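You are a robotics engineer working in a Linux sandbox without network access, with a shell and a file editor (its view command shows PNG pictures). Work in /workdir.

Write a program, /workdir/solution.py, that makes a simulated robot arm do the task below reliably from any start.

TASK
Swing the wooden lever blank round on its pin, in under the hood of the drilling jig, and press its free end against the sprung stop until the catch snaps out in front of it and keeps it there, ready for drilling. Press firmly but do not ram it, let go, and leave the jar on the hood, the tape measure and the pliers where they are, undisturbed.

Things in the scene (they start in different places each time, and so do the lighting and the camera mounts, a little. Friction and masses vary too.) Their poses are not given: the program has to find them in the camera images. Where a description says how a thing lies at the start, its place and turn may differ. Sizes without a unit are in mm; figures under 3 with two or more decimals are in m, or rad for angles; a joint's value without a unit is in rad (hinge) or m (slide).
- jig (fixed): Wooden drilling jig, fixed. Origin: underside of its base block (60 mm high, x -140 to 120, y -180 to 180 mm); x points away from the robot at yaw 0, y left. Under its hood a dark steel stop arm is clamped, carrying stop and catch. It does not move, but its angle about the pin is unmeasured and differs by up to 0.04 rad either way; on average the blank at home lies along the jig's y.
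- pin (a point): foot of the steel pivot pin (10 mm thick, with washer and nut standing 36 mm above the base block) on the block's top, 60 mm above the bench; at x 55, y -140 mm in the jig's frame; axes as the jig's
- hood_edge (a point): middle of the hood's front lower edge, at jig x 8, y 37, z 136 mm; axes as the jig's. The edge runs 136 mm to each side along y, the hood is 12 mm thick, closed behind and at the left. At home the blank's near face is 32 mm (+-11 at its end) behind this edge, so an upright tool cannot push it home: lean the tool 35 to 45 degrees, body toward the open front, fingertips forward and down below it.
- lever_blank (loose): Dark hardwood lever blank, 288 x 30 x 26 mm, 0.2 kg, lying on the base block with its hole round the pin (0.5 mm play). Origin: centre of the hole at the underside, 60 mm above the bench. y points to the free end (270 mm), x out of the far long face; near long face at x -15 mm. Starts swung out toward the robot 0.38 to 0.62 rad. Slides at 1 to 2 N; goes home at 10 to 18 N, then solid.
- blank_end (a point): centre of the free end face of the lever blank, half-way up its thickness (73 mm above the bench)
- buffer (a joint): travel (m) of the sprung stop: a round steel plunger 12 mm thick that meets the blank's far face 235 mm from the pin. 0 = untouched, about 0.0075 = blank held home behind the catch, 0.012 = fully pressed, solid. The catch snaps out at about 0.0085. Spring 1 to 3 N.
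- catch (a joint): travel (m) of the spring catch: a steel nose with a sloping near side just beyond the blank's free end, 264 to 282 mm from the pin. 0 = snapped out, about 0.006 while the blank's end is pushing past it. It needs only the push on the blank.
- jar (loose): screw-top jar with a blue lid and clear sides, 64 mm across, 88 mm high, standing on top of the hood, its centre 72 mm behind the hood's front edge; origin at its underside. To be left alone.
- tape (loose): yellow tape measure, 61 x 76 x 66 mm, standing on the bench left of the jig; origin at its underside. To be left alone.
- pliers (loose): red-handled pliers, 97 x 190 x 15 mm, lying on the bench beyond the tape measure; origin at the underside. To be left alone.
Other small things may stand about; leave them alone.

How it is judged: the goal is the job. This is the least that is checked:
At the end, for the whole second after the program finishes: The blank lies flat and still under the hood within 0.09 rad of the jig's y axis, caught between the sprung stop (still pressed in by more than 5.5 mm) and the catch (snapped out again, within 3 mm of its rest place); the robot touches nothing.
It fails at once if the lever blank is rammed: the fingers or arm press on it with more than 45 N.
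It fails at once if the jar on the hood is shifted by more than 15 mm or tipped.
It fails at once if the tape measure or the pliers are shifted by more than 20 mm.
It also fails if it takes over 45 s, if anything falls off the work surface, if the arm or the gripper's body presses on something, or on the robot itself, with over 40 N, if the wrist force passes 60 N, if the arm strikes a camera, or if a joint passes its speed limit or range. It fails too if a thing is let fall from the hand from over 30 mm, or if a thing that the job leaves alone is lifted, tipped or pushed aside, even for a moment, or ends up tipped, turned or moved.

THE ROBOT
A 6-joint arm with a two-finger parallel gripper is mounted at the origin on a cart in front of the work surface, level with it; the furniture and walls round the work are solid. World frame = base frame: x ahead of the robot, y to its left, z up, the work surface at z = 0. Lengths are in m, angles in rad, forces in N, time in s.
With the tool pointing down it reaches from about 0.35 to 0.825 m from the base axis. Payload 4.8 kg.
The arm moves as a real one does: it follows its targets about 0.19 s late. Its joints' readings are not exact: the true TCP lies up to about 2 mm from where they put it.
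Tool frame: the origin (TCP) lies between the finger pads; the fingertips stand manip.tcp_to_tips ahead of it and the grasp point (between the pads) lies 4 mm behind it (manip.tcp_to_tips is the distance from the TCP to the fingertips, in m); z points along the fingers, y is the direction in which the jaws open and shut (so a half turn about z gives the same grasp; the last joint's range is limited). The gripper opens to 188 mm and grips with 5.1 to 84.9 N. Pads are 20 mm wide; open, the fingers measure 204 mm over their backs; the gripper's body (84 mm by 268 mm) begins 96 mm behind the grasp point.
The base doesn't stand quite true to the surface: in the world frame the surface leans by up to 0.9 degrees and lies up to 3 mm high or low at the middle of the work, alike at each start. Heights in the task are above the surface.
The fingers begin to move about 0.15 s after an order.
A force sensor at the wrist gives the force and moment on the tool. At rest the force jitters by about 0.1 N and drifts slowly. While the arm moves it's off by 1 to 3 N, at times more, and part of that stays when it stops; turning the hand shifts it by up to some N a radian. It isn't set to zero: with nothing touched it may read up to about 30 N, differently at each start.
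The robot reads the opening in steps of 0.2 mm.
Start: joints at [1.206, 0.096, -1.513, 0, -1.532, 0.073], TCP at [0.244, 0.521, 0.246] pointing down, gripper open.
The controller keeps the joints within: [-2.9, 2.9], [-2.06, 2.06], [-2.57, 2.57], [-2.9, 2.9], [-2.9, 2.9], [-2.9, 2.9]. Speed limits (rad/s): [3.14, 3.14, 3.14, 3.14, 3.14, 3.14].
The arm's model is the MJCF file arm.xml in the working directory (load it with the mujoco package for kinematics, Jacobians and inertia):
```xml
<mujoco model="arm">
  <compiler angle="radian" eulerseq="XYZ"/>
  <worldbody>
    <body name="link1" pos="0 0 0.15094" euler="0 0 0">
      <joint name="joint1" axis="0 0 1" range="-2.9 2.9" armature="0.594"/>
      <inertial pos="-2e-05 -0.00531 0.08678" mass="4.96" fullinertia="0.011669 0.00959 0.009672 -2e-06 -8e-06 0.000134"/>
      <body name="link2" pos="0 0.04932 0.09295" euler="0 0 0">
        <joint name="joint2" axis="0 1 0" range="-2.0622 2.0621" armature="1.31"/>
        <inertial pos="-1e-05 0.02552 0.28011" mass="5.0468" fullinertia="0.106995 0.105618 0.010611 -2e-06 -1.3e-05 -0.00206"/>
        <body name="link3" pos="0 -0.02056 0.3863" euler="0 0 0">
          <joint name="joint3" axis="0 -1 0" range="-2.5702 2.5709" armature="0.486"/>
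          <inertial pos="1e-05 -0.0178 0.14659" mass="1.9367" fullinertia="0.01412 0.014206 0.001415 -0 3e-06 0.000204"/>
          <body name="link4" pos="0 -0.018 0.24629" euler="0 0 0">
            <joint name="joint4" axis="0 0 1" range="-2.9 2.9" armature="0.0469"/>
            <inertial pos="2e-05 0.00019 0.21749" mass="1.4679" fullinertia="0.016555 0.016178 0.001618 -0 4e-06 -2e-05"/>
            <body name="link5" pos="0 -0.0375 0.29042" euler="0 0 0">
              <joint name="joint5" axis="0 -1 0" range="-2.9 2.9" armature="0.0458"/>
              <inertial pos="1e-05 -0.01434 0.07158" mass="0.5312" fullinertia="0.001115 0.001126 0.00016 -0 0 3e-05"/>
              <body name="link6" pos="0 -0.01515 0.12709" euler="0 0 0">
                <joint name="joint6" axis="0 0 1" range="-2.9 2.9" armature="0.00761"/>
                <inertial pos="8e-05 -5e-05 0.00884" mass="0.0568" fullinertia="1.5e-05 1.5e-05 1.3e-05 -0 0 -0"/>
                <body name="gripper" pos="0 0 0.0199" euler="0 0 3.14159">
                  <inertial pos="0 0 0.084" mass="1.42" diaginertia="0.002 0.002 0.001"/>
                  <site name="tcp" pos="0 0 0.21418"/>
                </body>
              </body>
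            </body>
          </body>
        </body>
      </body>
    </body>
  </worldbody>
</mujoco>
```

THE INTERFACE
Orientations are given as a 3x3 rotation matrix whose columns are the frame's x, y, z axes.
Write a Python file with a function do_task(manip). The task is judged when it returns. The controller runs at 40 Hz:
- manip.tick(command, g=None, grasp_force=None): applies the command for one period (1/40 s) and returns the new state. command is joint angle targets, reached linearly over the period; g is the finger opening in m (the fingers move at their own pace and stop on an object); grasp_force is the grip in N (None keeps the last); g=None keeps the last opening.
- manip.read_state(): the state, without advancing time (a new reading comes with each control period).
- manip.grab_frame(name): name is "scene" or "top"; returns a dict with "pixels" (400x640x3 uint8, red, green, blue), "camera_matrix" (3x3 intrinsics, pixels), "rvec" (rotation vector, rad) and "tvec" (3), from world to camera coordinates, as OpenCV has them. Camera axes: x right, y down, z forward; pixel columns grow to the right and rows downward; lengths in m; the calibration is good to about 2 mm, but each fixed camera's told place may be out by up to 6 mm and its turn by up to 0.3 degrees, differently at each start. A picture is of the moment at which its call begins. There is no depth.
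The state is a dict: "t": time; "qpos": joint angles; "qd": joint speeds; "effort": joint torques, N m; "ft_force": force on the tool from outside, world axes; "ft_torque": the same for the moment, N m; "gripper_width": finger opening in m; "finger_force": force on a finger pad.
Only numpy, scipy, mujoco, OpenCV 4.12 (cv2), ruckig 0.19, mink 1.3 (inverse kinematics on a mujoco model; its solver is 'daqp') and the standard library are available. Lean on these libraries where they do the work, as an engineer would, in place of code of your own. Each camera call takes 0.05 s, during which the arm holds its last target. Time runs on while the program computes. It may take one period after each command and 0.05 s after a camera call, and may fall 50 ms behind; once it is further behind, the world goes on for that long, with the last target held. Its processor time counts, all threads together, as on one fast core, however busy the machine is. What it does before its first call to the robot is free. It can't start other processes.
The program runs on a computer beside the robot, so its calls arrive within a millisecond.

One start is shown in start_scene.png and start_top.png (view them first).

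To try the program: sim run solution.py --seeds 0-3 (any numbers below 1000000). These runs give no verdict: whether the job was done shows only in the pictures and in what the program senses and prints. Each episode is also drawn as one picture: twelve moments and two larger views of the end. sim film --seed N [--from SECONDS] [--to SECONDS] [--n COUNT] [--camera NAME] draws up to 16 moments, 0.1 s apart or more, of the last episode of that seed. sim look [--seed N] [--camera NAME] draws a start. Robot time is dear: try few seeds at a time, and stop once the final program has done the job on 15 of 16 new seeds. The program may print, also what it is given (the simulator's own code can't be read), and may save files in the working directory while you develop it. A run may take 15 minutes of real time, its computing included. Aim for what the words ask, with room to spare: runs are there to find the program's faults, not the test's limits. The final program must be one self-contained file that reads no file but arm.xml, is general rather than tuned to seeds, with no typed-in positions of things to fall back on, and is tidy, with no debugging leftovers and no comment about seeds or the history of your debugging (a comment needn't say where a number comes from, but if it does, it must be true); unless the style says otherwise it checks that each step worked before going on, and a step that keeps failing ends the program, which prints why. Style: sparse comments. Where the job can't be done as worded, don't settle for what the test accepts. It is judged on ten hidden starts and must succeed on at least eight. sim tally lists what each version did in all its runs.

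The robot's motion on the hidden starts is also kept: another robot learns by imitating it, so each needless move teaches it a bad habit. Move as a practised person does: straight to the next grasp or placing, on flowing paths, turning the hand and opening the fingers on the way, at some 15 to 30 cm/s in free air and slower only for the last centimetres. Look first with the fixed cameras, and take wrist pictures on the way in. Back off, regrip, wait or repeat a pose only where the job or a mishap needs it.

View /workdir/start_scene.png

View /workdir/start_top.png

```bash
cd /workdir; ls -la; sim --help; cat arm.xml | head -5; nproc; python -c "import matplotlib; print('mpl')"
```

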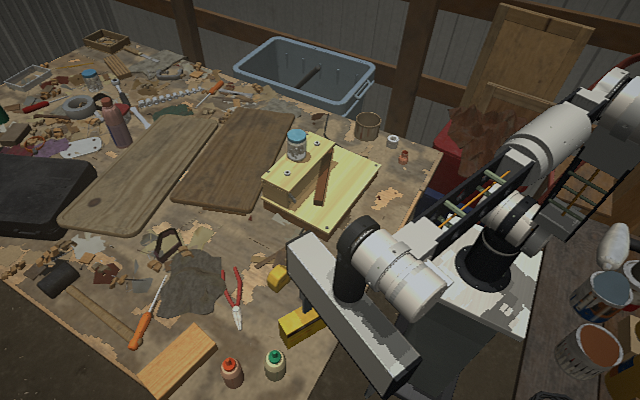

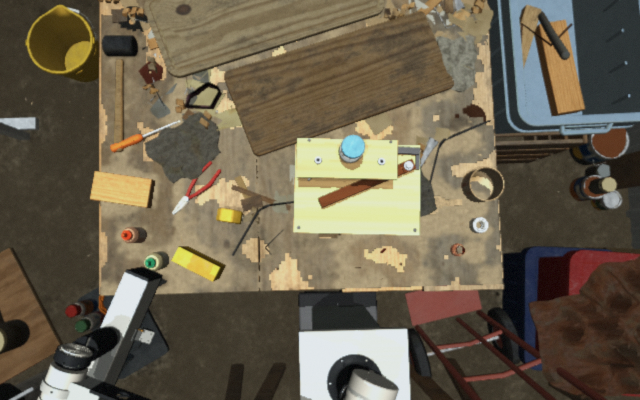

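```text
total 812
drwxr-xr-x  3 agent agent   4096 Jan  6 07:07 .
drwxr-xr-x 23 root  root    4096 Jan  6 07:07 ..
-rw-r--r--  1 agent agent   2080 Jan  1  1970 arm.xml
drwxr-xr-x  2 agent agent   4096 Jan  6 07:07 pics
-rw-r--r--  1 agent agent 414675 Jan  1  1970 start_scene.png
-rw-r--r--  1 agent agent 393281 Jan  1  1970 start_top.png
usage: sim [-h] {run,look,film,tally} ...

positional arguments:
  {run,look,film,tally}

options:
  -h, --help            show this help message and exit
<mujoco model="arm">
  <compiler angle="radian" eulerseq="XYZ"/>
  <worldbody>
    <body name="link1" pos="0 0 0.15094" euler="0 0 0">
      <joint name="joint1" axis="0 0 1" range="-2.9 2.9" armature="0.594"/>
4
Traceback (most recent call last):
  File "<string>", line 1, in <module>
    import matplotlib; print('mpl')
    ^^^^^^^^^^^^^^^^^
ModuleNotFoundError: No module named 'matplotlib'
```

```bash
cd /workdir; for c in run look film tally; do sim $c --help; done; ls pics
python -c "
import cv2
a=cv2.imread('start_top.png');print(a.shape)
t=cv2.resize(a[115:255,270:450],None,fx=6,fy=6,interpolation=cv2.INTER_CUBIC)
b=cv2.imread('start_scene.png')
s=cv2.resize(b[110:250,235:415],None,fx=6,fy=6,interpolation=cv2.INTER_CUBIC)
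cv2.imwrite('/tmp/z.png',cv2.hconcat([t,s]))"
```

View /tmp/z.png

```text
usage: sim run [-h] [--seeds SEEDS] [--film] program

positional arguments:
  program

options:
  -h, --help     show this help message and exit
  --seeds SEEDS
  --film
usage: sim look [-h] [--seed SEED] [--camera CAMERA]

options:
  -h, --help       show this help message and exit
  --seed SEED
  --camera CAMERA
usage: sim film [-h] [--seed SEED] [--from START] [--to STOP] [--n N]
                [--camera CAMERA]

options:
  -h, --help       show this help message and exit
  --seed SEED
  --from START
  --to STOP
  --n N
  --camera CAMERA
usage: sim tally [-h] [program]

positional arguments:
  program

options:
  -h, --help  show this help message and exit
(400, 640, 3)
```

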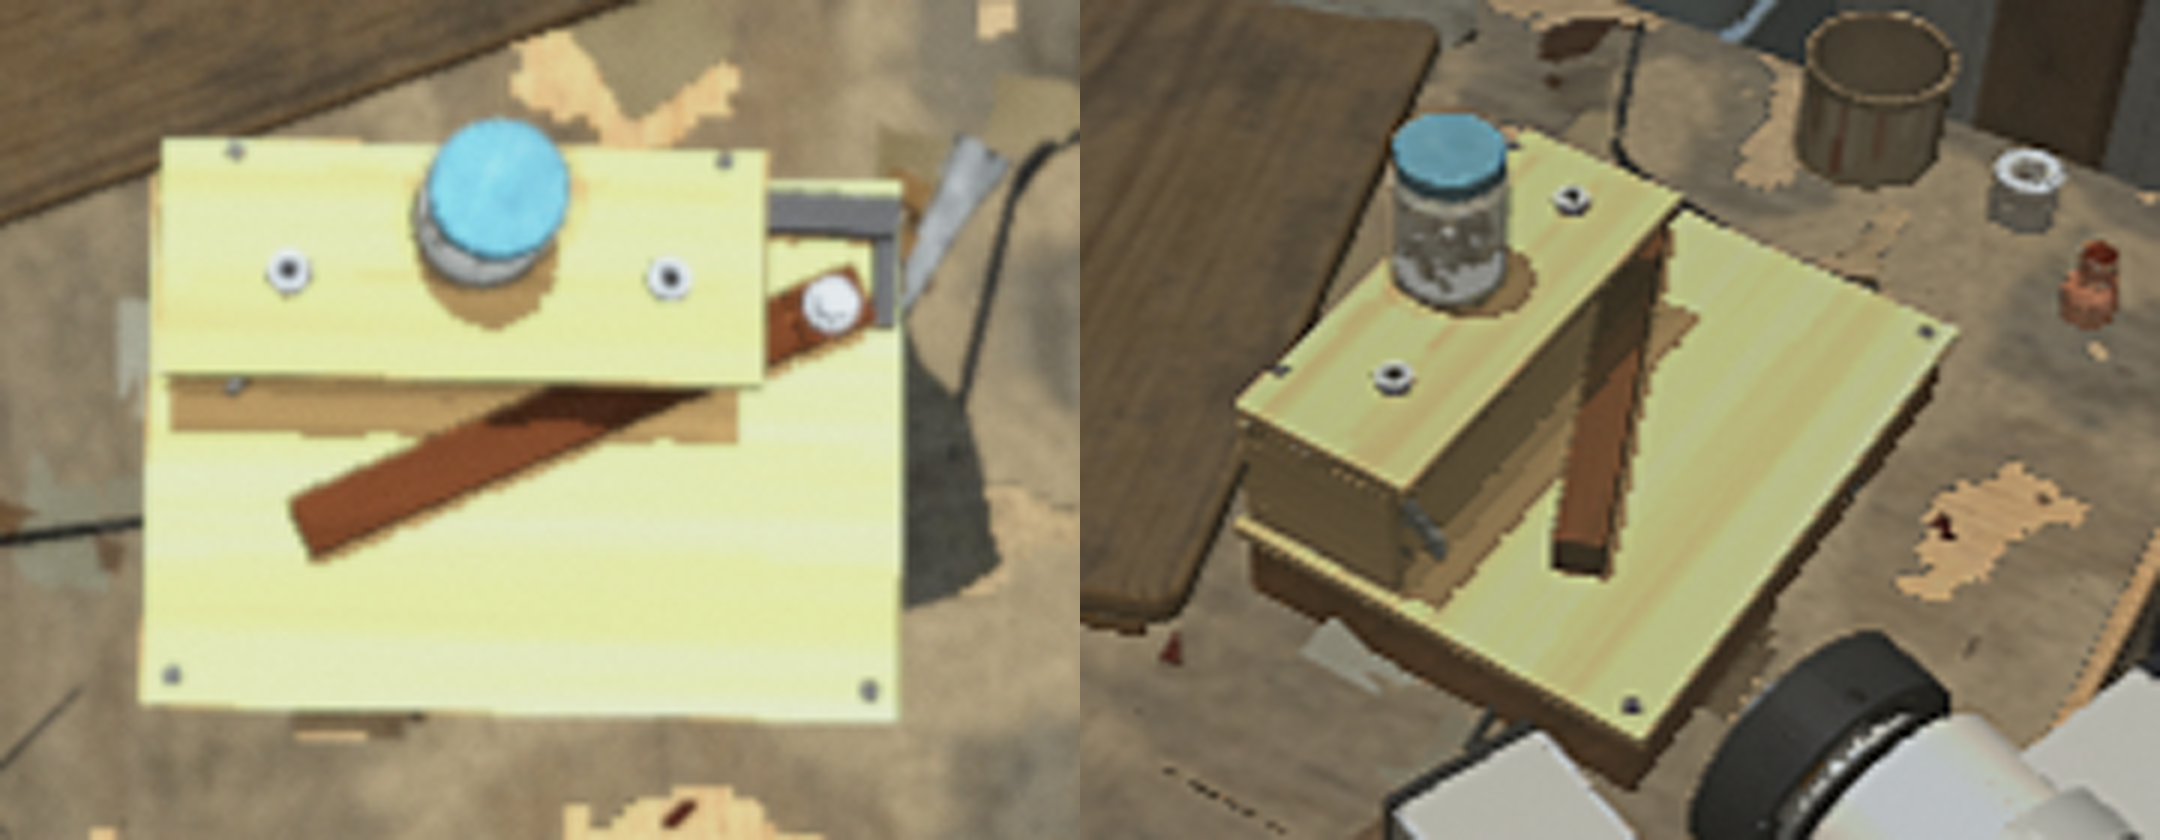

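```bash
cd /workdir; mkdir -p dev; cat > dev/grab.py <<'E'
import numpy as np, pickle, os
def do_task(manip):
    d={n:manip.grab_frame(n) for n in ("top","scene")}
    s=manip.read_state(); d['s']=s
    print(s, manip.tcp_to_tips, [a for a in dir(manip) if a[0]!='_'])
    for n in ("top","scene"): print(n,d[n]['camera_matrix'].ravel(),d[n]['rvec'],d[n]['tvec'])
    k=len([f for f in os.listdir('dev') if f.endswith('.pkl')])
    pickle.dump(d,open('dev/f%02d_%d.pkl'%(k,int(abs(s['ft_force'][0])*1e4)),'wb'))
E
time sim run dev/grab.py --seeds 0-7; ls dev pics
```

```text
seed 0: ran (1.4 s)
  peaks (forces smoothed over 0.04 s; joint_speed as a share of its limit): {'wrist_N': 0.01, 'joint_speed': 0.0}
  printed:
    {'t': 0.1, 'qpos': array([ 1.20923174,  0.0964225 , -1.51318284,  0.00454427, -1.53412658,
            0.07340857]), 'qd': array([ 0.00143223,  0.0005522 ,  0.00044942,  0.00055211, -0.00079362,
            0.00059322]), 'effort': array([-1.77770184e-01, -3.42587034e+01,  2.58595323e+01, -1.15923580e+00,
           -4.51007791e-01,  2.28280758e-02]), 'ft_force': array([ 2.35524435,  4.03140832, -6.93693998]), 'ft_torque': array([ 0.092481  , -0.12222668, -0.04405269]), 'finger_force': 0.0, 'gripper_width': 0.18813400000000002} 0.008 ['MotionError', 'grab_frame', 'read_state', 'tcp_to_tips', 'tick']
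    top [478.05037146   0.         305.74398942   0.         478.05037146
     201.76776379   0.           0.           1.        ] [ 2.1925186  -2.18571249  0.09056718] [0.1283945  0.54801421 1.38569718]
    scene [386.48938821   0.         310.82764821   0.         386.48938821
     194.6394698    0.           0.           1.        ] [ 0.66570979 -2.71468184  1.01111681] [0.49656294 0.17875981 1.14929466]
seed 1: ran (1.4 s)
  peaks (forces smoothed over 0.04 s; joint_speed as a share of its limit): {'wrist_N': 0.01, 'joint_speed': 0.0}
  printed:
    {'t': 0.1, 'qpos': array([ 1.20923165,  0.09642586, -1.51318206,  0.00455067, -1.53412258,
            0.07340037]), 'qd': array([-0.00041178, -0.00068031, -0.00036249, -0.00048144,  0.00021107,
            0.00020404]), 'effort': array([-2.80255346e-01, -3.41915862e+01,  2.59143595e+01, -1.15954757e+00,
           -4.27288238e-01,  3.05196524e-02]), 'ft_force': array([ 0.76403044, -4.24166198, -1.74917668]), 'ft_torque': array([-0.03916192,  0.01039452, -0.05202802]), 'finger_force': 0.0, 'gripper_width': 0.18813400000000002} 0.008 ['MotionError', 'grab_frame', 'read_state', 'tcp_to_tips', 'tick']
    top [478.05037146   0.         305.74398942   0.         478.05037146
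     201.76776379   0.           0.           1.        ] [ 2.18315877 -2.22468273  0.06921953] [0.1217885  0.5106765  1.39487171]
    scene [386.48938821   0.         310.82764821   0.         386.48938821
     194.6394698    0.           0.           1.        ] [ 0.74656097 -2.68854778  1.00336437] [0.5413767  0.19830706 1.14266383]
seed 2: ran (1.4 s)
  peaks (forces smoothed over 0.04 s; joint_speed as a share of its limit): {'wrist_N': 0.01, 'joint_speed': 0.0}
  printed:
    {'t': 0.1, 'qpos': array([ 1.20923621,  0.096425  , -1.51318029,  0.00454633, -1.5341242 ,
            0.07340319]), 'qd': array([ 1.48917940e-03,  3.93069032e-05,  8.33832814e-04, -1.43064136e-04,
            6.38943281e-04,  7.42648633e-04]), 'effort': array([-2.15921816e-01, -3.42720813e+01,  2.58817942e+01, -1.30173615e+00,
           -3.98350225e-01, -2.10229935e-02]), 'ft_force': array([-0.13296451, -1.55038757, -6.34312984]), 'ft_torque': array([ 0.05591992,  0.06020544, -0.00979137]), 'finger_force': 0.0, 'gripper_width': 0.18813400000000002} 0.008 ['MotionError', 'grab_frame', 'read_state', 'tcp_to_tips', 'tick']
    top [478.05037146   0.         305.74398942   0.         478.05037146
     201.76776379   0.           0.           1.        ] [ 2.15570869 -2.21974353  0.08153593] [0.13349326 0.52803262 1.41217361]
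    scene [386.48938821   0.         310.82764821   0.         386.48938821
     194.6394698    0.           0.           1.        ] [ 0.73499989 -2.70004517  1.00691016] [0.50212732 0.20118576 1.14988143]
seed 3: ran (1.4 s)
  peaks (forces smoothed over 0.04 s; joint_speed as a share of its limit): {'wrist_N': 0.01, 'joint_speed': 0.0}
  printed:
    {'t': 0.1, 'qpos': array([ 1.20923199,  0.09642333, -1.51318424,  0.00454592, -1.53412202,
            0.07340319]), 'qd': array([ 0.00159315,  0.00134319,  0.00035096,  0.00018535,  0.00058004,
           -0.00094998]), 'effort': array([-2.42710822e-01, -3.42405818e+01,  2.58545649e+01, -1.16469960e+00,
           -4.18094179e-01, -7.70944129e-03]), 'ft_force': array([1.86010643, 0.07872067, 0.39925372]), 'ft_torque': array([ 0.00653889, -0.02168485, -0.0304435 ]), 'finger_force': 0.0, 'gripper_width': 0.18813400000000002} 0.008 ['MotionError', 'grab_frame', 'read_state', 'tcp_to_tips', 'tick']
    top [478.05037146   0.         305.74398942   0.         478.05037146
     201.76776379   0.           0.           1.        ] [ 2.18213479 -2.20924247  0.06746959] [0.12356183 0.52525347 1.41343361]
    scene [386.48938821   0.         310.82764821   0.         386.48938821
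     194.6394698    0.           0.           1.        ] [ 0.76768156 -2.69674778  1.01123736] [0.51282762 0.21158451 1.15602507]
seed 4: ran (1.4 s)
  peaks (forces smoothed over 0.04 s; joint_speed as a share of its limit): {'wrist_N': 0.01, 'joint_speed': 0.0}
  printed:
    {'t': 0.1, 'qpos': array([ 1.20923226,  0.0964285 , -1.51318217,  0.0045479 , -1.53412571,
            0.07340786]), 'qd': array([-5.47273082e-04,  3.77531071e-06, -4.00201120e-05, -1.24731176e-05,
           -2.74684268e-04,  5.71611099e-04]), 'effort': array([-2.60417144e-01, -3.42990574e+01,  2.58238262e+01, -1.16003765e+00,
           -3.89581566e-01,  2.61923612e-02]), 'ft_force': array([-5.28056267, -0.63589582, -1.50998734]), 'ft_torque': array([-0.02659538,  0.15923538, -0.04166779]), 'finger_force': 0.0, 'gripper_width': 0.18813400000000002} 0.008 ['MotionError', 'grab_frame', 'read_state', 'tcp_to_tips', 'tick']
    top [478.05037146   0.         305.74398942   0.         478.05037146
     201.76776379   0.           0.           1.        ] [ 2.15511754 -2.22571245  0.0996412 ] [0.12529191 0.54801618 1.37733717]
    scene [386.48938821   0.         310.82764821   0.         386.48938821
     194.6394698    0.           0.           1.        ] [ 0.73614236 -2.70458025  1.01031476] [0.52066942 0.20340498 1.17210186]
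seed 5: ran (1.4 s)
  peaks (forces smoothed over 0.04 s; joint_speed as a share of its limit): {'wrist_N': 0.01, 'joint_speed': 0.0}
  printed:
    {'t': 0.1, 'qpos': array([ 1.20922699,  0.09642681, -1.5131838 ,  0.0045481 , -1.53412035,
            0.07340662]), 'qd': array([ 0.00039997,  0.00037651,  0.00056594, -0.00145985, -0.0005139 ,
           -0.00055299]), 'effort': array([-2.02417205e-01, -3.42952503e+01,  2.59000444e+01, -1.17719012e+00,
           -4.55559596e-01,  1.57225274e-02]), 'ft_force': array([ 0.897303  , -4.88908498, -1.13441297]), 'ft_torque': array([-0.29657188, -0.0864379 ,  0.19881795]), 'finger_force': 0.0, 'gripper_width': 0.18813400000000002} 0.008 ['MotionError', 'grab_frame', 'read_state', 'tcp_to_tips', 'tick']
    top [478.05037146   0.         305.74398942   0.         478.05037146
     201.76776379   0.           0.           1.        ] [ 2.16436555 -2.2066243   0.10113018] [0.12458275 0.53497466 1.40571631]
    scene [386.48938821   0.         310.82764821   0.         386.48938821
     194.6394698    0.           0.           1.        ] [ 0.73620419 -2.66813551  1.03649644] [0.54067308 0.21738933 1.14348604]
seed 6: ran (1.4 s)
  peaks (forces smoothed over 0.04 s; joint_speed as a share of its limit): {'wrist_N': 0.01, 'joint_speed': 0.0}
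  printed:
    {'t': 0.1, 'qpos': array([ 1.20923464,  0.09642622, -1.51317954,  0.00454712, -1.53412508,
            0.07340392]), 'qd': array([ 0.00094294, -0.00063774,  0.00096736, -0.00109798, -0.00026323,
            0.00032544]), 'effort': array([-2.12197650e-01, -3.42397406e+01,  2.57750905e+01, -1.22552852e+00,
           -3.06367858e-01,  2.98999462e-02]), 'ft_force': array([-2.1489833 ,  5.50159264,  0.72846838]), 'ft_torque': array([0.12277435, 0.06001531, 0.01630217]), 'finger_force': 0.0, 'gripper_width': 0.18813400000000002} 0.008 ['MotionError', 'grab_frame', 'read_state', 'tcp_to_tips', 'tick']
    top [478.05037146   0.         305.74398942   0.         478.05037146
     201.76776379   0.           0.           1.        ] [ 2.21567809 -2.16300726  0.07850404] [0.09499603 0.52825301 1.41227818]
    scene [386.48938821   0.         310.82764821   0.         386.48938821
     194.6394698    0.           0.           1.        ] [ 0.68927034 -2.70002154  1.01404642] [0.53669811 0.19642578 1.17164013]
seed 7: ran (1.4 s)
  peaks (forces smoothed over 0.04 s; joint_speed as a share of its limit): {'wrist_N': 0.01, 'joint_speed': 0.0}
  printed:
    {'t': 0.1, 'qpos': array([ 1.20923338,  0.09642499, -1.51317957,  0.00454698, -1.53412412,
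            0.0734068 ]), 'qd': array([-0.00018212, -0.00022271,  0.00027399,  0.00159613, -0.00020828,
            0.00055534]), 'effort': array([-8.90861853e-02, -3.42828085e+01,  2.57591759e+01, -1.23029370e+00,
           -3.64138840e-01, -1.98270419e-02]), 'ft_force': array([ 1.3969842 , -4.00764214,  0.28629193]), 'ft_torque': array([-0.06491765, -0.03148307,  0.00524193]), 'finger_force': 0.0, 'gripper_width': 0.18813400000000002} 0.008 ['MotionError', 'grab_frame', 'read_state', 'tcp_to_tips', 'tick']
    top [478.05037146   0.         305.74398942   0.         478.05037146
     201.76776379   0.           0.           1.        ] [ 2.19444778 -2.22646352  0.09979562] [0.09957279 0.52175806 1.39039814]
    scene [386.48938821   0.         310.82764821   0.         386.48938821
     194.6394698    0.           0.           1.        ] [ 0.73445843 -2.66512624  1.04146878] [0.51231504 0.22447696 1.13448591]
8 run
dev:
f00_1329.pkl
f01_18601.pkl
f02_7640.pkl
f03_23552.pkl
f04_52805.pkl
f05_21489.pkl
f06_8973.pkl
f07_13969.pkl
grab.py

pics:

real	0m15.660s
user	0m0.033s
sys	0m0.014s
```

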